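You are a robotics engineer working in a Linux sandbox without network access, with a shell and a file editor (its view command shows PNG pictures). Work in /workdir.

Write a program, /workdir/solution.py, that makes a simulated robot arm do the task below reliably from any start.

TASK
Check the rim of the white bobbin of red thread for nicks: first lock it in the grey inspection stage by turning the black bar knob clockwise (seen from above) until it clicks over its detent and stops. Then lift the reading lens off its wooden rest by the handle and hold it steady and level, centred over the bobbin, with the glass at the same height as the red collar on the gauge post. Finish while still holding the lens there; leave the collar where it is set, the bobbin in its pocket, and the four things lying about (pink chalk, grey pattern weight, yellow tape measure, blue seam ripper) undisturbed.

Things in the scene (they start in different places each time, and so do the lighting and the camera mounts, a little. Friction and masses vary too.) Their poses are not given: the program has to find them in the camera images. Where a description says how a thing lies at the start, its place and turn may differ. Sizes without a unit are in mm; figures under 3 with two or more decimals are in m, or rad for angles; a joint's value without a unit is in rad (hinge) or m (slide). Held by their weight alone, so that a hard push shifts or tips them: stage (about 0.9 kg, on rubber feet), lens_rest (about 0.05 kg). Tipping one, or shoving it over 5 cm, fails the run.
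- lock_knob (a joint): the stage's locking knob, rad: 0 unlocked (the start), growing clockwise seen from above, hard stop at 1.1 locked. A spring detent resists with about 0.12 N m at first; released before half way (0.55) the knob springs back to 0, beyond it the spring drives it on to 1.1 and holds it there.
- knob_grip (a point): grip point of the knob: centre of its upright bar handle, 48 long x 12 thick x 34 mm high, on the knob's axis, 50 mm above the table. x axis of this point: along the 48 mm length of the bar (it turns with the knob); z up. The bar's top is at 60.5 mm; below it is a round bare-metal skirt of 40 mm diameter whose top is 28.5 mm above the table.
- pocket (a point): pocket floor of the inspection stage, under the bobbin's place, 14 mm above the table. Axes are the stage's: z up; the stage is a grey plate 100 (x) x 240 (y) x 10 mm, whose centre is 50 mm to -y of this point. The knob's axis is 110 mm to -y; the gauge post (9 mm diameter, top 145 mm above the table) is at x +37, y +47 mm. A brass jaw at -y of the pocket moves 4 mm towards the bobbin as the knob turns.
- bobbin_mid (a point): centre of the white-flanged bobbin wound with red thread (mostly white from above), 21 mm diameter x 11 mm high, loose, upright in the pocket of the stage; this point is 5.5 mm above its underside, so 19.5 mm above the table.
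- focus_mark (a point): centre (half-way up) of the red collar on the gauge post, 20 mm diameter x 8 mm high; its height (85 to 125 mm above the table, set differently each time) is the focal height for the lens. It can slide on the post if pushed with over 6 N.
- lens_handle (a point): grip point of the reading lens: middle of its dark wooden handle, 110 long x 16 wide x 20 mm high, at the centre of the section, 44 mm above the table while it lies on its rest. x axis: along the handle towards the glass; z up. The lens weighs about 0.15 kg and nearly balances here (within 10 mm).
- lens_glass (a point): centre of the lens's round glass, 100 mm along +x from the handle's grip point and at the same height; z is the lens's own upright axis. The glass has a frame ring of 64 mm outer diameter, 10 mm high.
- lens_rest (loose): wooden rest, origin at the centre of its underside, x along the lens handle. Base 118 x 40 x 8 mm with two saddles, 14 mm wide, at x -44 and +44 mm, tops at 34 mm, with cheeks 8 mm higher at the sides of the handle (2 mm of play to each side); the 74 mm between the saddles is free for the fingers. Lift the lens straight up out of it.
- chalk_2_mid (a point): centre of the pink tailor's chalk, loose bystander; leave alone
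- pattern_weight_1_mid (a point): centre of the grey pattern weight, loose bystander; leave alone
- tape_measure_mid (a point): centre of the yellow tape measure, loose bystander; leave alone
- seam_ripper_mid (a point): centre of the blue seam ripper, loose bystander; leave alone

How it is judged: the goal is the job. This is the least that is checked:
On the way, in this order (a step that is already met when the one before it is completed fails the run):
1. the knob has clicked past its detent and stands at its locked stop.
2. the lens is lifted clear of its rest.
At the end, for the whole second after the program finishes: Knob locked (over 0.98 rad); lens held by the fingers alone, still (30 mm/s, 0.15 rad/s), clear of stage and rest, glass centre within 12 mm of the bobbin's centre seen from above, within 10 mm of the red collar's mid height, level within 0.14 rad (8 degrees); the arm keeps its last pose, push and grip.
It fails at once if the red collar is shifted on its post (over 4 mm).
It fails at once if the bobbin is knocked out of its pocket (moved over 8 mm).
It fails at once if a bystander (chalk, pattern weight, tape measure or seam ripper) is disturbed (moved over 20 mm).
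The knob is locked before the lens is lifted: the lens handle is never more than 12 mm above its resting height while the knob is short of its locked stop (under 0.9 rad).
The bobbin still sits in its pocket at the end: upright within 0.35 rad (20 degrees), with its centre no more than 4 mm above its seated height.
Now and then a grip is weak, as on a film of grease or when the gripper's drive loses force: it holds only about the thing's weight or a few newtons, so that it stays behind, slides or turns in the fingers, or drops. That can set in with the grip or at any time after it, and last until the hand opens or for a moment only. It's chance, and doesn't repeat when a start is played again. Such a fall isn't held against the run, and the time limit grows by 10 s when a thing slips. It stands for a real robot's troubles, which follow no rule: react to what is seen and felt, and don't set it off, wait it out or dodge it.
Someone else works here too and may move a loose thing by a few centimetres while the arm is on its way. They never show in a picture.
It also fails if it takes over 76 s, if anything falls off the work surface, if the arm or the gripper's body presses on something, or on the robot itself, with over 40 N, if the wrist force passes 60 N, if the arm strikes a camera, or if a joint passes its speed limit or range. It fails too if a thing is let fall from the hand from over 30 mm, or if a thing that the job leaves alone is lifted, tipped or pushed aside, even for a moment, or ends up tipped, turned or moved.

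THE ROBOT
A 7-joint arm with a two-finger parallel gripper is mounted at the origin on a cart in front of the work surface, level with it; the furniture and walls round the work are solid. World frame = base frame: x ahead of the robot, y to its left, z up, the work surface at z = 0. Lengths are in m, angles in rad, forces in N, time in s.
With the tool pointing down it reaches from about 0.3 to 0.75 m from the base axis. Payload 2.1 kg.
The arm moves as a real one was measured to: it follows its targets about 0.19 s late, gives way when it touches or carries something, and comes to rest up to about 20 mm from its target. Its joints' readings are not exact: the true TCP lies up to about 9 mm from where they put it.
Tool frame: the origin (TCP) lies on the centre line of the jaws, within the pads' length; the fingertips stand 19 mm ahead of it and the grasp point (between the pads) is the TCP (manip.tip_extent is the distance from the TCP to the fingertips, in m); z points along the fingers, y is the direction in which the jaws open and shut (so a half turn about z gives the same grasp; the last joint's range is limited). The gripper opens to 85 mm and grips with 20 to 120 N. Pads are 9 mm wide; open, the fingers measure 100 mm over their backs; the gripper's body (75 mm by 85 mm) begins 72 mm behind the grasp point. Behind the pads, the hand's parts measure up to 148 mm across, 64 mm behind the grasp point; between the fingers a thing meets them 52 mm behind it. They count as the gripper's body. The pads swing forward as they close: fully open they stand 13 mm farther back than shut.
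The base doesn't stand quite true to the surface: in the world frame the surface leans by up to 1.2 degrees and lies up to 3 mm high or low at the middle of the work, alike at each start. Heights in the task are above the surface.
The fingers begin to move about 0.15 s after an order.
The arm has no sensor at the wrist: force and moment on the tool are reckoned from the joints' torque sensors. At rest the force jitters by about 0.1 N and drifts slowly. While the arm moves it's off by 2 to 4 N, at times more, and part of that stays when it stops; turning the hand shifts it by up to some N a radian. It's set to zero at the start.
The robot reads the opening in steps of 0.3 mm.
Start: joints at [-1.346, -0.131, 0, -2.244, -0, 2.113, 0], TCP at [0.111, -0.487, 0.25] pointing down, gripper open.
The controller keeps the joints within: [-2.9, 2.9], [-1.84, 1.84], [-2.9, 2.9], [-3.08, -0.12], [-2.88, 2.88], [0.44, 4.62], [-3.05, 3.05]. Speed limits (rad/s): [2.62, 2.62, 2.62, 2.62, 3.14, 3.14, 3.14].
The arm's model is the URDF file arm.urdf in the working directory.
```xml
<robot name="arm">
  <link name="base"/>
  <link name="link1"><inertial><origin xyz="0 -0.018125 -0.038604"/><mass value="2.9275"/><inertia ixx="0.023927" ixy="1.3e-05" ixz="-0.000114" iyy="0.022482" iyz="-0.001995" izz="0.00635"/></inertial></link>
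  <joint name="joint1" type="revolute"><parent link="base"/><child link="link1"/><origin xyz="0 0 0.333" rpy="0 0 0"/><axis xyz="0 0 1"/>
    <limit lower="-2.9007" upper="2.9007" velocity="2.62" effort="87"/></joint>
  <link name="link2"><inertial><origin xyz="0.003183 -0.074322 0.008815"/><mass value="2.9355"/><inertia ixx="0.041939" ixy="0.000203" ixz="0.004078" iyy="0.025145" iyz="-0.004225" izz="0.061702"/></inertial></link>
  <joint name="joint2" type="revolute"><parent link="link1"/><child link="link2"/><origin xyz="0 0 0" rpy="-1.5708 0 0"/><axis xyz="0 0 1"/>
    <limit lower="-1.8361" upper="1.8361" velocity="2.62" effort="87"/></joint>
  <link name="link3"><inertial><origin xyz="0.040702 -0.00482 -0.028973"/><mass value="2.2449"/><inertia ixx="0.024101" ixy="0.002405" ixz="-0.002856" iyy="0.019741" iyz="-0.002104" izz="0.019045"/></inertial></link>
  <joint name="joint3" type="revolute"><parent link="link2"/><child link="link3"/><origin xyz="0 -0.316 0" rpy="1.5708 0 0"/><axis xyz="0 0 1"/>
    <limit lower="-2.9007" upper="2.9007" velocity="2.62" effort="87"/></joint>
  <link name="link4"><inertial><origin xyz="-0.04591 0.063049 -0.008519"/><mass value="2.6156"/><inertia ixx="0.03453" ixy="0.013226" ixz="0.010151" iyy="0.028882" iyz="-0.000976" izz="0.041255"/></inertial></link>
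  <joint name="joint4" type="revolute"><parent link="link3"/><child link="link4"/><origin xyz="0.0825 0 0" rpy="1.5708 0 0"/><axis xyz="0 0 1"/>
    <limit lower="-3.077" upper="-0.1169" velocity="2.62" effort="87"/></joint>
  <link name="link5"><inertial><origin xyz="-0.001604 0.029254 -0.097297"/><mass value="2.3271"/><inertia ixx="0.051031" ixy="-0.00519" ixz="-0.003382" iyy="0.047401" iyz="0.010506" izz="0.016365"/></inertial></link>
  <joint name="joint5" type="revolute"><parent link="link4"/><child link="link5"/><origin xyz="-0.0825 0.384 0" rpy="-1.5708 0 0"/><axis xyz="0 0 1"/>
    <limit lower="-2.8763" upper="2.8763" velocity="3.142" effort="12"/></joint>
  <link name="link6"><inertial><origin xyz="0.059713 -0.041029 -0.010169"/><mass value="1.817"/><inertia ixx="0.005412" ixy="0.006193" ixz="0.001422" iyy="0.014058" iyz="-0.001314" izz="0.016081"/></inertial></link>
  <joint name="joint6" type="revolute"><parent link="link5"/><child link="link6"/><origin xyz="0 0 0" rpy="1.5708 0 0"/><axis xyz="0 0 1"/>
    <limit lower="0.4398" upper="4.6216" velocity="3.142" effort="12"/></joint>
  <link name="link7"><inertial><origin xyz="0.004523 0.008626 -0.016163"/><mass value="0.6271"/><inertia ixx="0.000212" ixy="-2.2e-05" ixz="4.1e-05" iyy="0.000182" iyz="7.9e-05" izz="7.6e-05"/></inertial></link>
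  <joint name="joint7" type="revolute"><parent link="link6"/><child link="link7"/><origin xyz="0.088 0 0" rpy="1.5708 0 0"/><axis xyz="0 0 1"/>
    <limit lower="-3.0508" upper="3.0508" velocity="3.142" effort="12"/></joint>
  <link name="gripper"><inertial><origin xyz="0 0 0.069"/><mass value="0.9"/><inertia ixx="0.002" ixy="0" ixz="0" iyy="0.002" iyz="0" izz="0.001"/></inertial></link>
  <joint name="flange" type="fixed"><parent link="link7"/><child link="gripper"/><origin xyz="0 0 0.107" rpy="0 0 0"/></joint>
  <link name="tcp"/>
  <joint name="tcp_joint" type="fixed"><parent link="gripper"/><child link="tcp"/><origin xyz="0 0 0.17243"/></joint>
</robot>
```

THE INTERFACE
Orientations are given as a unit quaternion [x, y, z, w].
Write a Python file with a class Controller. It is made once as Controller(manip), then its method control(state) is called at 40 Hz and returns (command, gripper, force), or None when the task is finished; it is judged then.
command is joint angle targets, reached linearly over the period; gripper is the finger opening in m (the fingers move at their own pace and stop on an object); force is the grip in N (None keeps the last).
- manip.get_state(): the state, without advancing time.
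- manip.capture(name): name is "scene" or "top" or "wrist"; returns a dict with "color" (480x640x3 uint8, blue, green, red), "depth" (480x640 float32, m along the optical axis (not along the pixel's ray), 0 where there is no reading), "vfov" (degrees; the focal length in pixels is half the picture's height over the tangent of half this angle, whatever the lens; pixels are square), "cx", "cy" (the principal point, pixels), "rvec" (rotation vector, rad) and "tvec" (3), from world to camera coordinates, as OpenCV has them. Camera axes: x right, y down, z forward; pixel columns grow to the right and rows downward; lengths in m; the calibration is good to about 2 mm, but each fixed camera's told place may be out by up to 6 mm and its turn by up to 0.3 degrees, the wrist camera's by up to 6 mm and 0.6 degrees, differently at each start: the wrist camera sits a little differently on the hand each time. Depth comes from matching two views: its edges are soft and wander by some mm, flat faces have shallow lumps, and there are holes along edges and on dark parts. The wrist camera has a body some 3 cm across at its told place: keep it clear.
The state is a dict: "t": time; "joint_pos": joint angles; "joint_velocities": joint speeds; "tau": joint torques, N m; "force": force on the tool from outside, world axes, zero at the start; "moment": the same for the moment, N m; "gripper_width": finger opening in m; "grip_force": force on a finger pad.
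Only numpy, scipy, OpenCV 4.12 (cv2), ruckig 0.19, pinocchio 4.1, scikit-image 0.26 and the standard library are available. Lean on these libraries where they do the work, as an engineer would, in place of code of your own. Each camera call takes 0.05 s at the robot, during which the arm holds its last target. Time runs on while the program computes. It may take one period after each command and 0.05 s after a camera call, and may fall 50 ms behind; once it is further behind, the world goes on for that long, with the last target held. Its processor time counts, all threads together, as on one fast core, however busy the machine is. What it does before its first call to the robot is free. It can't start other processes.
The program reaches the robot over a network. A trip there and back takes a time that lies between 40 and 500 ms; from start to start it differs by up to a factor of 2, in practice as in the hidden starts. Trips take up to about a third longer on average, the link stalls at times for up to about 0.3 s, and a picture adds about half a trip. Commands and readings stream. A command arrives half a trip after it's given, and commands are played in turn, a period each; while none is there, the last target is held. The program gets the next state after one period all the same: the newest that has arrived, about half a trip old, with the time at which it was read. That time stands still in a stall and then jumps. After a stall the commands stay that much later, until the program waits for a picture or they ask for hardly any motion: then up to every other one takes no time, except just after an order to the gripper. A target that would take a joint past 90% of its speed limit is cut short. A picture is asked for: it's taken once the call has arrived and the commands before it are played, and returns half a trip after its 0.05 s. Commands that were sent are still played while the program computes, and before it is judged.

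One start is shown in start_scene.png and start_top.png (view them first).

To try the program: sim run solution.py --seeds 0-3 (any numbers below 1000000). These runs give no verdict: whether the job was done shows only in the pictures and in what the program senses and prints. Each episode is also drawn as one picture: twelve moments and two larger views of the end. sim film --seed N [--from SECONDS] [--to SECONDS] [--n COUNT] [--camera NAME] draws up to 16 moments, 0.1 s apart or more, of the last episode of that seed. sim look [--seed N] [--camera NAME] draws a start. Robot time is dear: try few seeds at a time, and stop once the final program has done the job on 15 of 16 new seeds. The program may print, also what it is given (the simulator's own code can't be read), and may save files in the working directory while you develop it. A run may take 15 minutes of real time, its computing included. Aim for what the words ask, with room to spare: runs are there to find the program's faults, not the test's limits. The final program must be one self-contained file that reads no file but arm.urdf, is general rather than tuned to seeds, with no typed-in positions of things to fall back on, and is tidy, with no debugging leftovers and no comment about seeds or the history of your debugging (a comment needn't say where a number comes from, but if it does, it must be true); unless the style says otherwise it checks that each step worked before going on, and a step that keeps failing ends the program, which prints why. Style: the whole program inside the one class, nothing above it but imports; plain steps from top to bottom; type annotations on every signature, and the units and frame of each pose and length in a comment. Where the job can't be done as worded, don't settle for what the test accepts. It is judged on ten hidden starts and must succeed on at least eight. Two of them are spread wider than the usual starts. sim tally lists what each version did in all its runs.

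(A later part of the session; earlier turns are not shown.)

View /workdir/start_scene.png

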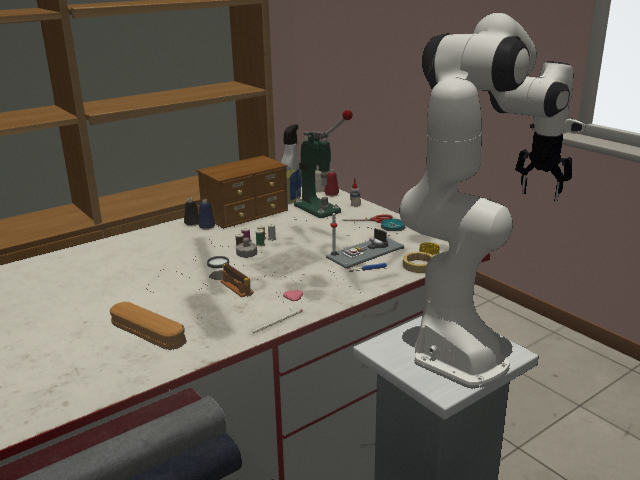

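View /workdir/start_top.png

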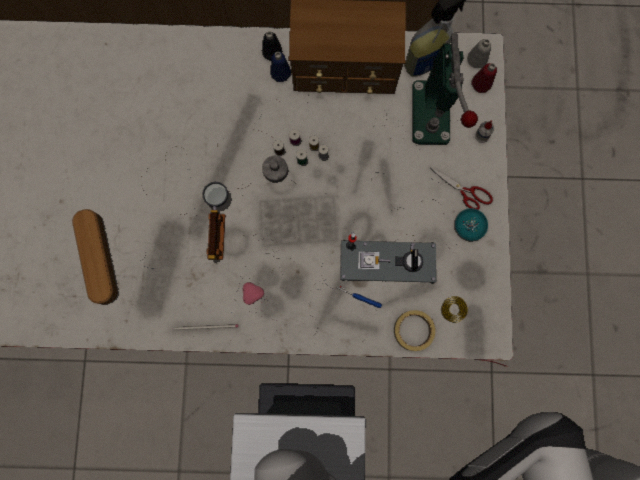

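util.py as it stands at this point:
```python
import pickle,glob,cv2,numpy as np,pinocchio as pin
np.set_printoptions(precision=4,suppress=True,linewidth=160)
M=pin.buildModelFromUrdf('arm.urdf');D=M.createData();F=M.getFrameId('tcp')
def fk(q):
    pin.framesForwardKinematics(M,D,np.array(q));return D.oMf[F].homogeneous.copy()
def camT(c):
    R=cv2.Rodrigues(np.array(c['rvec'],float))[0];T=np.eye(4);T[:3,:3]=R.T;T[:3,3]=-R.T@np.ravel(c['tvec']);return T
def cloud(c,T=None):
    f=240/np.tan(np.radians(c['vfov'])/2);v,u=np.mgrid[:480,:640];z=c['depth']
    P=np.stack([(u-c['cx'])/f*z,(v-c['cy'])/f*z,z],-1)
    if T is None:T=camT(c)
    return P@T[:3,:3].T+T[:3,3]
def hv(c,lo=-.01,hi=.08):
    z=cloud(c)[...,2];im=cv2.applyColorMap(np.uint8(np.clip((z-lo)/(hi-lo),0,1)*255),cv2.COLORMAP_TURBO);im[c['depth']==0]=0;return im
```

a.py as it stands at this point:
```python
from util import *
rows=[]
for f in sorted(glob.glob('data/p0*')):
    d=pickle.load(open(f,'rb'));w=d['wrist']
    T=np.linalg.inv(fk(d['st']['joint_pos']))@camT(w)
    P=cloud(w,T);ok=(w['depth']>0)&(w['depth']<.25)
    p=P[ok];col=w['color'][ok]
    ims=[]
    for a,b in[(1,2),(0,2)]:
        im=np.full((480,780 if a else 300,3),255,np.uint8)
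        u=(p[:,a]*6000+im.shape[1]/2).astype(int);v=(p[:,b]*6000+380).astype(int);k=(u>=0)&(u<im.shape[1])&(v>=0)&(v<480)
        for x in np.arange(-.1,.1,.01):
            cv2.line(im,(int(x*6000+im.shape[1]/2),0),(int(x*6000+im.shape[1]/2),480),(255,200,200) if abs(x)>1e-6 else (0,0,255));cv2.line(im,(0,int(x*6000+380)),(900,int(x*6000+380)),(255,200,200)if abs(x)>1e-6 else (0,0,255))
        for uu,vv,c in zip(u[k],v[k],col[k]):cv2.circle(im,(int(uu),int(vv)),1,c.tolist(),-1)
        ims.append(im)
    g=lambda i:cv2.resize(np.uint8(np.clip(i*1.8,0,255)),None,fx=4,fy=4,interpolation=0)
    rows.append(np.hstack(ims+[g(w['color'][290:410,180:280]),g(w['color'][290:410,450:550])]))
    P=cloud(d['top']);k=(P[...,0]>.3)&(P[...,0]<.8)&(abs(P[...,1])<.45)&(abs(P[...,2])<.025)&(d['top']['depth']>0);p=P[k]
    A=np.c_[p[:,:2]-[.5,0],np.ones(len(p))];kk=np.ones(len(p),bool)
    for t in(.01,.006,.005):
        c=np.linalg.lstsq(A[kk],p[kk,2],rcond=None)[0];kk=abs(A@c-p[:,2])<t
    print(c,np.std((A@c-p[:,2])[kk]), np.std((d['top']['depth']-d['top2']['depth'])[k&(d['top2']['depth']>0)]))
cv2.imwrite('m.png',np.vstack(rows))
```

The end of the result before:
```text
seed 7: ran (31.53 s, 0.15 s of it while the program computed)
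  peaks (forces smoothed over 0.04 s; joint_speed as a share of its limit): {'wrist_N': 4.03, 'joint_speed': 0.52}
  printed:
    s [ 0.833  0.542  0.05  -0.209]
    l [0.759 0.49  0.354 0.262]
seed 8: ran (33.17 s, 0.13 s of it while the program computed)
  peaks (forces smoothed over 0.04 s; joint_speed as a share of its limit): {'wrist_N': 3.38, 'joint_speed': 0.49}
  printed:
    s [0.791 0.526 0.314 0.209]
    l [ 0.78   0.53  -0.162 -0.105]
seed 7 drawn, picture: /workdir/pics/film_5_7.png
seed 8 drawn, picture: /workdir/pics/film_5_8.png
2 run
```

```bash
cd /workdir; cat > a.py <<'E'
from util import *
for fi,f in enumerate(sorted(glob.glob('data/p1*'))):
    log,pics=pickle.load(open(f,'rb'))
    W=[c for n,c,s in pics if n=='wrist'][1:]
    ims=[np.hstack([c['color'],hv(c,-.01,.13)]) for c in W]+[np.hstack([pics[-2][1]['color'],pics[-1][1]['color']])]
    cv2.imwrite(f'm{fi}a.png',np.vstack(ims[:4]));cv2.imwrite(f'm{fi}b.png',np.vstack(ims[4:]))
    if fi==0:
      for st,q,b,w in log[::8]:
        print('%.2f'%st['t'],np.round(fk(q)[:3,3]*1e3),np.round((fk(st['joint_pos'])-fk(q))[:3,3]*1e3,1),np.round((st['joint_pos']-q)*1e3,1),np.round(b*1e3),np.round(st['force'],1),round(st['gripper_width'],4))
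E
python a.py
```

View /workdir/m0a.png

View /workdir/m0b.png

```text
0.00 [ 111. -487.  249.] [-0. -0.  0.] [-0.   1.9  0.   2.8  0.  -3.4  0. ] [0. 0. 0. 0. 0. 0. 0.] [0. 0. 0.] 0.0854
0.84 [ 123. -476.  244.] [-11.2 -11.2   4.5] [-27.3  21.5  -0.   36.5   0.  -17.5   9.3] [0. 0. 0. 0. 0. 0. 0.] [0.1 0.1 0.2] 0.0854
1.03 [ 170. -428.  239.] [-58.2 -58.1   8.8] [-152.1  109.1    0.   141.4    0.   -38.1   20. ] [0. 0. 0. 0. 0. 0. 0.] [-0.9 -0.2  0.9] 0.0851
1.24 [ 237. -351.  233.] [ -99.4 -115.1    4.2] [-307.   206.6   -0.   226.9    0.   -48.   -48.2] [0. 0. 0. 0. 0. 0. 0.] [-2.7 -1.5 -0.3] 0.0851
1.44 [ 304. -271.  227.] [-100.3 -137.     1.7] [-381.8  182.2    2.   189.     0.   -48.  -128. ] [0. 0. 0. 0. 0. 0. 0.] [-0.2  0.2  1. ] 0.0851
1.64 [ 371. -191.  221.] [-126.9 -164.5    8.3] [-507.8   59.5   15.4   87.     0.   -61.8 -181. ] [0. 0. 0. 0. 0. 0. 0.] [-2.6 -1.5  0.4] 0.0851
1.84 [ 438. -111.  215.] [-147.8 -185.2   11.7] [-558.8 -110.    13.1  -67.5    0.   -71.1 -200.5] [0. 0. 0. 0. 0. 0. 0.] [-1.9 -0.9 -0. ] 0.0851
2.04 [504. -35. 210.] [-145.6 -173.6   13.7] [-469.1 -279.2   13.1 -249.3    0.   -45.5 -110.8] [0. 0. 0. 0. 0. 0. 0.] [0.  0.8 0.6] 0.0851
2.24 [547.   8. 204.] [-132.8 -131.4   15.8] [-315.4 -359.3   13.1 -359.3    0.     2.4    8. ] [0. 0. 0. 0. 0. 0. 0.] [-3.4  0.2 -1.1] 0.0851
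2.44 [555.  16. 200.] [-83.  -64.7  18.3] [-143.8 -262.1   13.1 -263.5    0.    11.7   45.3] [0. 0. 0. 0. 0. 0. 0.] [-2.1  1.7  0.6] 0.0851
2.63 [555.  16. 200.] [-32.5 -13.   10.3] [ -36.  -111.9   13.1 -114.1    0.    11.7   43.9] [0. 0. 0. 0. 0. 0. 0.] [-1.   3.9  0.5] 0.0851
2.84 [555.  16. 200.] [-8.5  4.5 -5. ] [ -4.7 -13.5  13.1 -30.3   0.   11.7  28.9] [0. 0. 0. 0. 0. 0. 0.] [-0.1  2.8  0.9] 0.0851
3.04 [555.  16. 200.] [-4.4  1.6 -7.4] [ -4.7   1.8   7.8 -16.7   0.   11.7  18.3] [0. 0. 0. 0. 0. 0. 0.] [-0.8  2.1  1. ] 0.0851
3.24 [555.  16. 200.] [-3.  1. -6.] [ -4.7   1.8   6.7 -13.5   0.   11.7  16.7] [0. 0. 0. 0. 0. 0. 0.] [-0.8  1.9  0.4] 0.0851
3.44 [555.  16. 200.] [-2.9  1.  -5.9] [ -4.7   1.8   6.7 -13.4   0.   11.7  16.6] [ 2. -1. -2.  5. -0. -4. -6.] [-0.9  2.2  0.3] 0.0851
3.64 [555.  16. 200.] [-2.5  1.1 -5.5] [ -4.7   1.8   6.7 -12.3   0.   11.7  14.1] [  4.  -1.  -5.  10.  -0.  -9. -12.] [-1.3  2.3 -0. ] 0.0851
3.84 [555.  16. 200.] [-0.5  0.8 -3.6] [-4.7  1.8  6.  -8.   0.  11.7  8.2] [  5.  -2.  -8.  14.  -0. -13. -16.] [-1.4  1.6 -1. ] 0.0851
4.04 [555.  16. 200.] [ 1.4  0.  -1.6] [-4.7  1.8  4.6 -3.7  0.  11.7  2.3] [  7.  -3. -10.  16.  -0. -18. -18.] [-1.5  1.9 -1.1] 0.0851
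4.24 [555.  16. 200.] [ 2.5 -0.5 -0.5] [-4.7  1.8  3.5 -1.2  0.  11.7 -1.3] [  9.  -4. -11.  17.  -0. -23. -18.] [-1.8  1.3 -0.9] 0.0851
4.44 [555.  16. 200.] [ 2.8 -0.8 -0.2] [-4.7  1.8  3.2 -0.5  0.  11.7 -2.6] [ 11.  -4. -13.  17.  -0. -28. -18.] [-1.7  1.5 -1. ] 0.0851
4.64 [555.  16. 200.] [ 2.8 -0.7 -0.2] [-4.5  1.8  3.  -0.5  0.  11.5 -2.7] [ 13.  -5. -14.  18.  -0. -32. -17.] [-1.8  1.7 -0.7] 0.0851
5.03 [555.  16. 200.] [ 1.4  0.2 -0.2] [-0.6  2.5  0.9  2.2  0.   3.  -1.9] [ 14.  -6. -14.  18.  -0. -35. -16.] [-1.1  1.3  0. ] 0.0851
5.23 [545.  -2. 181.] [11.6 17.8 18.9] [ 31.5   6.1   0.6  60.9   0.  -52.7  29.8] [ 14.  -6. -14.  18.  -0. -35. -16.] [-1.2  1.4  0.1] 0.0845
5.43 [532. -33. 137.] [22.2 45.9 60.3] [  91.   -32.8   -5.6  133.2    0.  -168.2   82.7] [ 14.  -6. -14.  18.  -0. -35. -16.] [0.2 2.9 1.2] 0.0553
5.62 [521. -56. 111.] [21.  45.8 63.4] [ 102.3  -50.2  -13.7  129.     0.  -197.2   84.3] [ 14.  -6. -14.  18.  -0. -35. -16.] [-1.6  1.7  1.2] 0.045
5.83 [519. -58. 110.] [ 7.4 10.9 20.6] [ 41.6  -9.3 -18.7  58.8   0.  -92.5  21.7] [ 14.  -6. -14.  18.  -0. -35. -16.] [-1.5  1.  -0.4] 0.045
6.03 [519. -58. 110.] [-1.7 -3.2  0.7] [ 14.2  14.2 -19.5  31.7   0.  -52.4  -3.9] [ 14.  -6. -14.  18.  -0. -35. -16.] [-1.7  0.1  0.4] 0.045
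6.23 [519. -58. 110.] [-1.3 -2.8  0.7] [ 14.2  14.2 -18.8  31.2   0.  -50.4  -4. ] [ 14.  -6. -14.  18.  -0. -35. -16.] [-1.6  1.1  1. ] 0.045
6.43 [519. -58. 110.] [-1.3 -2.8  0.7] [ 14.2  14.2 -18.8  31.2   0.  -50.2  -4. ] [ 14.  -6. -14.  18.  -0. -35. -16.] [-1.6  1.   1.1] 0.045
6.63 [519. -58. 110.] [-1.3 -2.8  0.7] [ 14.2  14.2 -18.8  31.2   0.  -50.2  -4. ] [ 12.  -8. -12.  13.  -0. -27. -15.] [-1.6  1.2  1.3] 0.045
6.83 [519. -58. 110.] [-1.  -2.8  0.8] [ 14.2  14.2 -18.7  31.2   0.  -49.2  -4. ] [  6. -13.  -4.   0.  -0.  -7. -14.] [-1.5  1.1  0.9] 0.045
7.03 [519. -58. 110.] [ 1.9 -2.   1.5] [ 14.2  14.2 -16.6  31.    0.  -38.7  -4. ] [  1. -19.   3. -12.  -0.  10. -12.] [-2.   0.5  1.1] 0.045
7.22 [519. -58. 110.] [ 4.  -0.2  0.6] [ 14.2  14.2 -13.1  25.1   0.  -21.3  -4. ] [ -5. -25.   9. -23.  -0.  22. -10.] [-2.   0.5  1.5] 0.045
7.43 [519. -58. 110.] [ 3.5  1.3 -1. ] [ 14.1  11.8 -10.4  14.3   0.   -5.5  -4. ] [-11. -30.  13. -31.  -0.  26.  -9.] [-1.4  0.9  1.9] 0.045
7.63 [519. -58. 110.] [ 1.8  1.6 -1.3] [10.7  6.2 -6.9  4.4  0.   2.4 -4. ] [-16. -33.  17. -34.  -0.  26.  -7.] [-1.2  0.8  1.7] 0.045
7.83 [519. -58. 110.] [ 0.1  0.9 -0.6] [ 5.1  0.2 -3.2 -2.2  0.   4.3 -4. ] [-19. -35.  19. -34.  -0.  25.  -6.] [-1.1  1.5  1.6] 0.045
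8.03 [519. -58. 110.] [-0.7  0.1  0.2] [ 0.6 -3.7 -0.6 -5.3  0.   4.3 -4. ] [-20. -34.  19. -33.  -0.  23.  -4.] [-1.   1.2  1.5] 0.045
8.43 [519. -58. 110.] [-0.9 -0.4  0.5] [ -2.1  -4.6   1.   -5.8   0.    4.3 -21.8] [-20. -33.  19. -33.  -0.  23.  -4.] [-1.   1.2  1.1] 0.045
8.62 [519. -58. 110.] [-0.9 -0.5  0.5] [  -2.3   -4.6    1.1   -5.8    0.     4.3 -141.8] [-20. -33.  19. -33.  -0.  23.  -4.] [-1.1  1.2  1. ] 0.045
8.82 [519. -58. 110.] [-1.  -1.5  0.5] [  -4.1   -4.6    1.1   -5.8    0.     4.3 -314.9] [-20. -33.  19. -33.  -0.  23.  -4.] [-1.1  1.3  0.2] 0.045
9.03 [519. -58. 110.] [-1.  -1.5  0.5] [  -4.4   -4.6    1.3   -5.8    0.     4.3 -379.5] [-20. -33.  19. -33.  -0.  23.  -4.] [-0.9  2.3  0.2] 0.045
9.22 [519. -58. 110.] [-0.9 -1.1  0.5] [  -4.4   -4.6    2.    -5.8    0.     4.3 -390.3] [-20. -33.  19. -33.  -0.  23.  -4.] [-0.6  1.6 -0.2] 0.045
9.43 [519. -58. 110.] [-0.9 -1.   0.5] [  -4.4   -4.6    2.1   -5.8    0.     4.3 -339.5] [-20. -33.  19. -33.  -0.  23.  -4.] [-1.1  0.7 -0.6] 0.045
9.62 [519. -58. 110.] [-0.9 -1.   0.5] [  -4.4   -4.6    2.2   -5.8    0.     4.3 -193.3] [-20. -33.  19. -33.  -0.  23.  -4.] [-1.1  1.7  0.6] 0.045
9.82 [519. -58. 110.] [-0.9 -1.   0.5] [ -4.4  -4.6   2.2  -5.9   0.    4.3 -68.8] [-20. -33.  19. -33.  -0.  23.  -4.] [-0.9  0.2  1. ] 0.045
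10.03 [519. -58. 110.] [-1.  -1.   0.4] [ -4.4  -4.6   2.2  -5.9   0.    4.3 -32.2] [-20. -33.  19. -33.  -0.  23.  -4.] [-0.3  0.3  1.2] 0.045
10.22 [519. -58. 110.] [-1.  -1.2  0.4] [ -4.8  -4.6   2.2  -6.    0.    4.3 -26.9] [-20. -33.  19. -33.  -0.  23.  -4.] [-0.6  0.4  0.7] 0.045
10.42 [519. -58. 110.] [-1.  -1.3  0.4] [ -5.   -4.6   2.2  -6.    0.    4.3 -26.2] [-20. -33.  19. -33.  -0.  23.  -4.] [-0.5  0.6  0.9] 0.045
10.62 [519. -58. 110.] [-1.  -1.3  0.4] [ -5.   -4.6   2.2  -6.    0.    4.3 -26.1] [-19. -33.  19. -31.  -0.  22.   1.] [-0.4  0.6  0.8] 0.045
10.82 [519. -58. 110.] [-1.  -1.3  0.4] [ -5.   -4.6   2.2  -6.    0.    4.3 -24.6] [-17. -31.  18. -29.  -0.  20.  12.] [-0.4  0.5  0.8] 0.045
11.03 [519. -58. 110.] [-1.  -1.3  0.4] [ -5.   -4.6   2.2  -6.    0.    4.3 -16.7] [-15. -29.  17. -27.  -0.  19.  20.] [-0.2  0.8  0.6] 0.045
11.22 [519. -58. 110.] [-1.  -1.3  0.4] [-5.  -4.6  2.2 -6.   0.   4.3 -8.2] [-13. -27.  16. -24.  -0.  17.  25.] [-0.2  0.7  0.8] 0.045
11.37 [519. -58. 110.] [-1.  -1.2  0.4] [-5.  -4.6  2.4 -6.   0.   4.3 -3.6] [-11. -25.  15. -22.  -0.  15.  26.] [0.1 0.3 0.7] 0.045
11.62 [519. -58. 110.] [-1.  -0.8  0.4] [-5.  -4.6  3.  -6.   0.   4.3  0.8] [ -9. -23.  14. -19.  -0.  13.  28.] [ 0.7 -0.2  0.6] 0.045
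11.82 [519. -58. 110.] [-1.  -0.8  0.4] [-5.  -4.6  3.1 -6.   0.   4.3  1.4] [ -7. -21.  13. -17.  -0.  12.  27.] [ 0.6 -0.2  0.6] 0.045
12.03 [519. -58. 110.] [-1.  -0.7  0.4] [-5.  -4.6  3.3 -6.   0.   4.3  2.3] [ -5. -20.  12. -15.  -0.  10.  26.] [ 0.8 -0.3  0.6] 0.045
12.64 [519. -58. 117.] [-0.9 -0.3 -6.1] [-5.   8.2  4.  -9.1  0.  20.3 28.8] [ -5. -20.  12. -15.  -0.  10.  26.] [ 0.7 -0.3  0.5] 0.045
12.84 [519. -58. 131.] [ -0.8  -0.  -20.4] [ -5.   35.1   4.5 -17.3   0.   55.7 163.8] [ -5. -20.  12. -15.  -0.  10.  26.] [ 0.9 -0.4  0.1] 0.045
13.04 [519. -58. 145.] [  1.8   1.3 -28.6] [ -4.9  49.2   7.5 -27.1   0.   91.  340.8] [ -5. -20.  12. -15.  -0.  10.  26.] [-0.1  0.3 -0. ] 0.045
13.24 [519. -58. 160.] [  2.6   1.3 -29.1] [ -5.   45.1   7.7 -35.3   0.  102.  404.4] [ -5. -20.  12. -15.  -0.  10.  26.] [ 0.3  0.1 -0.2] 0.045
13.43 [519. -58. 174.] [  2.5   1.3 -27.9] [ -5.   38.3   7.7 -40.6   0.  102.7 422.7] [ -5. -20.  12. -15.  -0.  10.  26.] [-0.3  0.1  0.4] 0.045
13.63 [519. -58. 189.] [  2.3   1.3 -27.5] [ -5.   33.2   7.7 -45.1   0.  103.1 358.5] [ -5. -20.  12. -15.  -0.  10.  26.] [-1.   0.7  0.8] 0.045
13.84 [519. -58. 200.] [  2.3   1.2 -23.8] [ -5.   24.8   7.8 -44.2   0.   93.7 192.9] [ -5. -20.  12. -15.  -0.  10.  26.] [-1.5  0.7  0.3] 0.045
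14.04 [520. -56. 200.] [  1.   -0.7 -10.1] [ -8.9   1.    7.8 -34.2   0.   60.3  77.2] [ -5. -20.  12. -15.  -0.  10.  26.] [-0.8  1.2 -0.8] 0.045
14.24 [524. -27. 200.] [ -2.7 -29.1  -2.9] [-63.5 -15.7   7.8 -34.8   0.   47.6  51.8] [ -5. -20.  12. -15.  -0.  10.  26.] [-2.3 -0.2 -0.7] 0.045
14.44 [528.  39. 200.] [ -5.4 -86.1  -2.6] [-171.5  -28.7    7.9  -50.3    0.    50.4  -22.5] [ -5. -20.  12. -15.  -0.  10.  26.] [-1.8 -2.5 -0.9] 0.045
14.64 [532. 119. 200.] [  -6.2 -121.5   -1.6] [-233.3  -72.2    8.5 -102.8    0.    61.2  -96.9] [ -5. -20.  12. -15.  -0.  10.  26.] [-2.9 -1.2 -2.3] 0.045
14.84 [536. 199. 200.] [  -9.  -122.9    2.1] [-226.  -136.4   13.8 -178.8    0.    78.   -98.2] [ -5. -20.  12. -15.  -0.  10.  26.] [-1.7 -1.5 -0. ] 0.045
15.03 [539. 279. 200.] [ -13.4 -122.8    4.7] [-206.3 -197.3   17.4 -261.8    0.   103.6  -76.5] [ -5. -20.  12. -15.  -0.  10.  26.] [-2.5  0.1  0. ] 0.045
15.22 [543. 343. 200.] [ -16.4 -115.5    6. ] [-173.6 -231.8   17.7 -319.8    0.   127.7  -38.4] [ -5. -20.  12. -15.  -0.  10.  26.] [-2.7 -0.7 -0.5] 0.045
15.44 [547. 368. 200.] [-17.8 -58.9   6.4] [ -81.6 -172.5   17.7 -245.     0.   110.8   36. ] [ -5. -20.  12. -15.  -0.  10.  26.] [-3.1  1.3  0.1] 0.045
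15.64 [548. 370. 200.] [-14.9 -15.5   3.8] [ -25.   -92.8   17.7 -137.1    0.    78.2   44.3] [ -5. -20.  12. -15.  -0.  10.  26.] [-2.8  0.   0.3] 0.045
15.84 [548. 370. 200.] [-8.6  3.5  1.7] [ -6.1 -41.7  17.7 -66.2   0.   56.2  44.3] [ -5. -20.  12. -15.  -0.  10.  26.] [-3.6  1.6  0.4] 0.045
16.04 [548. 370. 200.] [-5.3  5.1  1.2] [ -6.  -29.2  16.7 -48.7   0.   50.   43.8] [ -5. -20.  12. -15.  -0.  10.  26.] [-3.4  0.9  0.6] 0.045
16.24 [548. 370. 200.] [-4.9  5.2  2.1] [ -6.  -29.1  16.6 -46.2   0.   47.8  43.8] [ -5. -20.  12. -15.  -0.  10.  26.] [-3.5  0.9  0.4] 0.045
16.44 [548. 370. 200.] [-4.9  5.2  2.2] [ -6.  -29.1  16.6 -46.    0.   47.6  43.8] [ -4. -15.   9.  -8.  -0.   3.  20.] [-3.5  1.1  0.4] 0.045
16.63 [548. 370. 200.] [-5.   5.   2.2] [ -6.  -29.1  16.5 -45.7   0.   46.2  42.5] [ -2.  -4.   3.  11.  -0. -16.   3.] [-3.6  0.9  0.3] 0.045
16.84 [548. 370. 200.] [-4.8  2.5  2.5] [ -6.  -25.5  13.  -37.    0.   31.1  28.9] [  1.   7.  -3.  27.  -0. -31. -12.] [-3.1  1.2 -0.1] 0.045
17.04 [548. 370. 200.] [-2.7 -0.1  1.9] [ -6.  -16.    8.  -21.6   0.   14.6  12.7] [  3.  16.  -7.  39.  -0. -40. -19.] [-3.   0.6 -0.3] 0.045
17.24 [548. 370. 200.] [-0.4 -1.2  0.5] [-5.9 -5.   4.8 -6.6  0.   3.2  1.1] [  5.  20. -10.  44.  -0. -43. -22.] [-2.8  0.9 -0.2] 0.045
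17.44 [548. 370. 200.] [ 1.1 -1.  -0.6] [-6.   3.2  3.8  3.8  0.  -2.6 -4.3] [  8.  20. -11.  44.  -0. -43. -21.] [-3.1  0.3  0. ] 0.045
17.64 [548. 370. 200.] [ 1.7 -0.5 -1. ] [-5.8  6.8  3.8  8.5  0.  -4.5 -5.4] [ 10.  17. -13.  41.  -0. -41. -19.] [-2.6  0.5  0. ] 0.045
17.83 [548. 370. 200.] [ 1.6  0.  -0.8] [-4.4  7.1  3.   9.2  0.  -4.5 -5.4] [ 12.  15. -14.  38.  -0. -40. -17.] [-2.8  0.4 -0.4] 0.045
18.23 [543. 367. 195.] [6.4 3.3 4.5] [ -1.9  19.6   0.6  42.5   0.  -25.3  -6.7] [ 12.  14. -14.  37.  -0. -39. -16.] [-3.1  0.4 -0.1] 0.045
18.43 [523. 363. 159.] [26.5  7.6 40.5] [ -13.7   34.9    0.4  164.2    0.  -131.8  -18.6] [ 12.  14. -14.  37.  -0. -39. -16.] [-2.8  0.4  0.4] 0.045
18.63 [502. 358. 114.] [37.6  9.5 69.9] [ -22.    25.     0.4  240.4    0.  -236.4  -31.9] [ 12.  14. -14.  37.  -0. -39. -16.] [-2.6  0.7  1.9] 0.045
18.83 [490. 354. 100.] [30.  10.4 39.8] [ -14.8   37.     0.3  181.3    0.  -170.1  -37.8] [ 12.  14. -14.  37.  -0. -39. -16.] [-1.3  0.7  0.9] 0.045
19.02 [490. 354. 100.] [10.   5.1  1.9] [ -2.9  46.3   0.1  88.3   0.  -77.2 -36.6] [ 12.  14. -14.  37.  -0. -39. -16.] [-3.1 -0.9 -2.5] 0.045
19.23 [490. 354. 100.] [ 4.7  2.2 -6.2] [ -0.4  46.2  -1.1  64.7   0.  -57.3 -36.2] [ 12.  14. -14.  37.  -0. -39. -16.] [-1.9 -0.7 -1.3] 0.045
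19.43 [490. 354. 100.] [ 6.   1.7 -4.3] [ -0.5  43.1  -2.8  64.7   0.  -57.2 -36.2] [ 12.  14. -14.  37.  -0. -39. -16.] [-1.7 -0.4 -1.7] 0.045
19.63 [490. 354. 100.] [ 6.3  1.9 -3.6] [ -0.4  41.9  -2.9  64.7   0.  -57.2 -36.2] [ 12.  14. -14.  37.  -0. -39. -16.] [-1.9 -0.2 -2. ] 0.045
19.83 [490. 354. 100.] [ 6.3  1.9 -3.6] [ -0.4  42.   -2.9  64.7   0.  -57.2 -36.2] [ 13.   2. -13.  18.  -0. -22.  -5.] [-2.1 -0.1 -2. ] 0.045
20.03 [490. 354. 100.] [ 6.8  2.2 -3.4] [ -0.4  41.1  -2.9  63.2   0.  -52.9 -33.2] [ 13. -15. -12.  -8.  -0.   0.   9.] [-1.8 -0.2 -1.9] 0.045
20.23 [490. 354. 100.] [ 6.3  2.1 -2.8] [ -0.1  31.7  -2.9  46.9   0.  -33.9 -21.7] [ 13. -30. -11. -30.  -0.  17.  20.] [-1.4  0.3 -1.7] 0.045
20.43 [490. 354. 100.] [ 3.7  1.1 -1.5] [  0.9  16.2  -2.9  23.2   0.  -14.8  -9.6] [ 13. -39. -10. -44.  -0.  26.  25.] [-1.3 -0.  -1.6] 0.045
20.63 [490. 354. 100.] [ 0.7 -0.3  0. ] [ 2.   1.4 -2.9  2.4  0.  -1.8 -1.1] [ 12. -42.  -9. -48.  -0.  29.  27.] [-1.3  0.3 -0.8] 0.045
20.83 [490. 354. 100.] [-1.3 -1.5  1. ] [  2.4  -8.   -2.9 -10.1   0.    4.5   2.8] [ 11. -40.  -8. -46.  -0.  28.  27.] [-1.5  0.4 -0.5] 0.045
21.02 [490. 354. 100.] [-2.  -2.   1.2] [  2.4 -10.7  -2.9 -13.8   0.    5.9   3.5] [ 10. -36.  -7. -41.  -0.  26.  25.] [-1.7  0.5 -0.4] 0.045
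21.43 [490. 354. 100.] [-2.  -2.   1.1] [  2.4 -10.5  -2.9 -13.9   0.    6.1   3.5] [ 10. -33.  -6. -37.  -0.  24.  24.] [-1.6  0.6 -0.4] 0.045
21.62 [490. 354. 115.] [ -2.   -2.  -13.8] [  2.4  14.4  -2.9 -20.2   0.   37.3   3.5] [ 10. -33.  -6. -37.  -0.  24.  24.] [-1.8  0.6 -0.4] 0.045
21.82 [490. 354. 160.] [ -1.5  -1.6 -56.7] [  2.4  78.5  -2.9 -49.3   0.  133.3   3.5] [ 10. -33.  -6. -37.  -0.  24.  24.] [-1.5  0.4 -1.2] 0.0179
22.02 [490. 354. 195.] [  1.4   0.6 -71.1] [  2.5  87.9  -2.9 -79.6   0.  190.5   3.5] [ 10. -33.  -6. -37.  -0.  24.  24.] [-1.7  0.4 -2.2] 0.0161
22.23 [490. 354. 200.] [  1.6   0.8 -28.9] [  2.5  21.9  -2.9 -56.2   0.  106.    3.4] [ 10. -33.  -6. -37.  -0.  24.  24.] [-2.5  1.6 -0.1] 0.0161
22.42 [482. 343. 200.] [ 8.6 11.1  1.9] [  9.6   9.7  -2.9   8.9   0.   39.2 -25.3] [ 10. -33.  -6. -37.  -0.  24.  24.] [-2.   0.3  1.7] 0.0161
22.62 [467. 294. 200.] [21.4 58.2  3.1] [ 65.8 113.9  -2.9 152.4   0.   -2.5 -57.6] [ 10. -33.  -6. -37.  -0.  24.  24.] [-1.1  1.5  1.3] 0.0161
22.82 [453. 217. 200.] [ 25.9 116.3  -4.9] [166.6 227.4  -5.3 273.7   0.  -36.1   5.4] [ 10. -33.  -6. -37.  -0.  24.  24.] [-1.6  2.9  0.2] 0.0161
23.02 [438. 140. 200.] [ 30.7 130.5  -6.3] [223.4 248.   -9.  277.    0.  -40.1  57.5] [ 10. -33.  -6. -37.  -0.  24.  24.] [-1.8  2.8  0.2] 0.0161
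23.23 [424.  90. 200.] [32.7 94.1 -3.4] [189.3 189.3 -15.5 197.9   0.  -23.3  47. ] [ 10. -33.  -6. -37.  -0.  24.  24.] [-0.7  1.3 -0.8] 0.0161
23.43 [415.  77. 200.] [21.8 34.2 -2.1] [ 83.2 100.6 -19.   98.3   0.  -11.2   5.9] [ 10. -33.  -6. -37.  -0.  24.  24.] [-3.2  0.1 -0.3] 0.0161
23.62 [415.  77. 197.] [2.4 1.9 1.2] [ 20.   13.6 -19.   19.1   0.  -15.2   5.7] [ 10. -33.  -6. -37.  -0.  24.  24.] [-2.   0.4 -2. ] 0.0161
23.82 [415.  77. 165.] [-5.5 -1.  32.9] [  15.7  -74.8  -18.4   24.7    0.  -102.7    5.7] [ 10. -33.  -6. -37.  -0.  24.  24.] [-0.2  1.1 -1. ] 0.0161
24.02 [415.  77. 123.] [-6.  -1.  65.5] [  15.7 -162.8  -18.2   33.2    0.  -185.     5.7] [ 10. -33.  -6. -37.  -0.  24.  24.] [-2.4  0.5 -0.3] 0.0161
24.23 [415.  77. 110.] [-7.8 -1.4 44.4] [  15.7 -141.6  -18.2  -13.     0.  -105.9    5.7] [ 10. -33.  -6. -37.  -0.  24.  24.] [-2.   1.6  0.5] 0.0161
24.43 [415.  77. 110.] [-10.5  -2.2   8.2] [ 15.7 -56.3 -18.2 -38.    0.   -8.5   5.7] [ 10. -33.  -6. -37.  -0.  24.  24.] [-2.3  0.2 -1.7] 0.0161
24.62 [415.  77. 110.] [-11.3  -2.5  -2.6] [ 15.7 -25.3 -18.2 -38.    0.   12.8   5.7] [ 10. -33.  -6. -37.  -0.  24.  24.] [-2.3  0.1 -0.6] 0.0161
24.82 [415.  77. 110.] [-11.1  -2.4  -2.5] [ 15.7 -25.3 -18.2 -37.9   0.   13.4   5.7] [ 10. -33.  -6. -37.  -0.  24.  24.] [-2.4  0.1  0. ] 0.0161
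25.02 [415.  77. 110.] [-11.1  -2.4  -2.5] [ 15.7 -25.3 -18.2 -37.9   0.   13.4   5.7] [ 10. -33.  -6. -37.  -0.  24.  24.] [-2.3 -0.1  0.2] 0.0161
25.23 [415.  77. 110.] [-11.1  -2.4  -2.5] [ 15.7 -25.3 -18.2 -37.9   0.   13.4   5.7] [  5. -26.  -0. -25.  -0.  20.  23.] [-2.3  0.1  0. ] 0.0161
25.43 [415.  77. 110.] [-10.5  -2.2  -2. ] [ 15.7 -25.3 -17.7 -36.8   0.   13.4   5.7] [ -1. -16.   7. -10.  -0.  15.  20.] [-2.5 -0.2  0.1] 0.0161
25.62 [415.  77. 110.] [-7.  -0.2  0.6] [ 15.7 -25.3 -14.3 -29.8   0.   13.4   5.7] [-8. -5. 13.  3. -0. 10. 18.] [-2.9 -0.5  0.4] 0.0161
25.82 [415.  77. 110.] [-3.   1.5  3.4] [ 12.8 -25.   -8.7 -21.9   0.   13.4   5.7] [-14.   5.  18.  13.  -0.   4.  16.] [-2.9 -0.2  0. ] 0.0161
26.02 [415.  77. 110.] [-0.1  1.8  4. ] [  7.2 -19.5  -3.3 -14.4   0.   13.4   5.7] [-17.  14.  20.  20.  -0.  -1.  13.] [-3.1  0.  -0.1] 0.0161
26.23 [415.  77. 110.] [1.8 1.3 2.2] [ 2.  -8.2  0.3 -6.6  0.  13.4  5.7] [-19.  19.  21.  24.  -0.  -6.  11.] [-3.4  0.5 -0.1] 0.0161
26.43 [415.  77. 110.] [ 2.6  0.9 -0.1] [-0.7  2.1  1.8 -1.   0.  13.4  5.7] [-19.  20.  20.  26.  -0. -12.   9.] [-3.1  0.6  0.1] 0.0161
26.82 [415.  77. 110.] [ 2.6  0.8 -1.8] [-1.1  8.5  1.9  1.8  0.  13.1  6. ] [-19.  18.  20.  25.  -0. -16.   7.] [-2.5  0.6  0.1] 0.0161
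27.02 [427.  74. 101.] [-9.8  3.5  7. ] [ 10.2 -45.1   1.9 -31.4   0.   -7.3  17.4] [-19.  18.  20.  25.  -0. -16.   7.] [-2.3  0.6  0.2] 0.0161
27.22 [443.  71.  91.] [-24.1   5.   16.2] [  18.7 -102.5    2.1  -70.9    0.   -27.3   29.7] [-19.  18.  20.  25.  -0. -16.   7.] [-2.8  0.3  0.2] 0.0161
27.42 [444.  71.  90.] [-13.    2.5  10.6] [  8.2 -55.9   2.3 -31.8   0.  -28.8  28.7] [-19.  18.  20.  25.  -0. -16.   7.] [-2.1  0.3 -0.3] 0.0161
27.62 [444.  71.  90.] [-4.3  0.   0.6] [ -0.7  -2.7   2.3   4.8   0.  -27.   22.7] [-19.  18.  20.  25.  -0. -16.   7.] [-1.7  0.6 -0.3] 0.0161
27.81 [444.  71.  90.] [-2.6  0.3 -2.5] [ -1.2  11.9   2.7  13.9   0.  -26.2  22.5] [-19.  18.  20.  25.  -0. -16.   7.] [-1.8 -0.1 -0.1] 0.0161
28.02 [444.  71.  90.] [-2.   0.7 -2.1] [ -1.2  11.9   3.4  15.1   0.  -26.2  22.5] [-19.  18.  20.  25.  -0. -16.   7.] [-1.8 -0.5 -0.1] 0.0161
28.22 [444.  71.  90.] [-1.9  0.7 -2.1] [ -1.2  11.9   3.4  15.2   0.  -26.3  22.5] [-19.  16.  19.  22.  -0. -11.   3.] [-1.9 -0.6  0.1] 0.0161
28.42 [444.  71.  90.] [-1.8  0.7 -2.1] [ -1.2  11.9   3.4  15.2   0.  -25.9  21.8] [-18.  11.  18.  16.  -0.  -0.  -6.] [-1.9 -0.5 -0.2] 0.0161
28.61 [444.  71.  90.] [-0.1  1.  -1.6] [ -1.2  11.9   3.4  15.2   0.  -19.8  15.7] [-18.   6.  16.  10.  -0.   9. -14.] [-1.9  0.2 -0.2] 0.0161
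28.82 [444.  71.  90.] [ 2.   1.3 -0.9] [ -1.2  11.9   3.4  15.2   0.  -11.9   7.9] [-17.   2.  15.   4.  -0.  15. -18.] [-2.3  0.5 -0.5] 0.0161
29.01 [444.  71.  90.] [ 3.4  1.4 -0.5] [-1.6 11.9  3.4 15.2  0.  -6.9  2.3] [-17.  -3.  13.  -2.  -0.  19. -20.] [-2.5  0.4 -0.5] 0.0161
29.22 [444.  71.  90.] [ 4.2  1.3 -0.2] [-2.1 11.9  3.4 15.2  0.  -4.4 -0.9] [-16.  -8.  12.  -8.  -0.  21. -20.] [-1.9  0.7 -0.7] 0.0161
29.42 [444.  71.  90.] [ 4.2  1.1 -0.3] [-2.4 11.9  3.4 14.7  0.  -3.5 -1.7] [-15. -13.  11. -14.  -0.  22. -19.] [-1.9  0.9 -0.8] 0.0161
29.62 [444.  71.  90.] [ 3.2  0.9 -1.2] [-2.5 11.9  3.4 11.7  0.  -1.1 -1.7] [-14. -17.   9. -19.  -0.  23. -19.] [-1.6  1.1 -0.5] 0.0161
```

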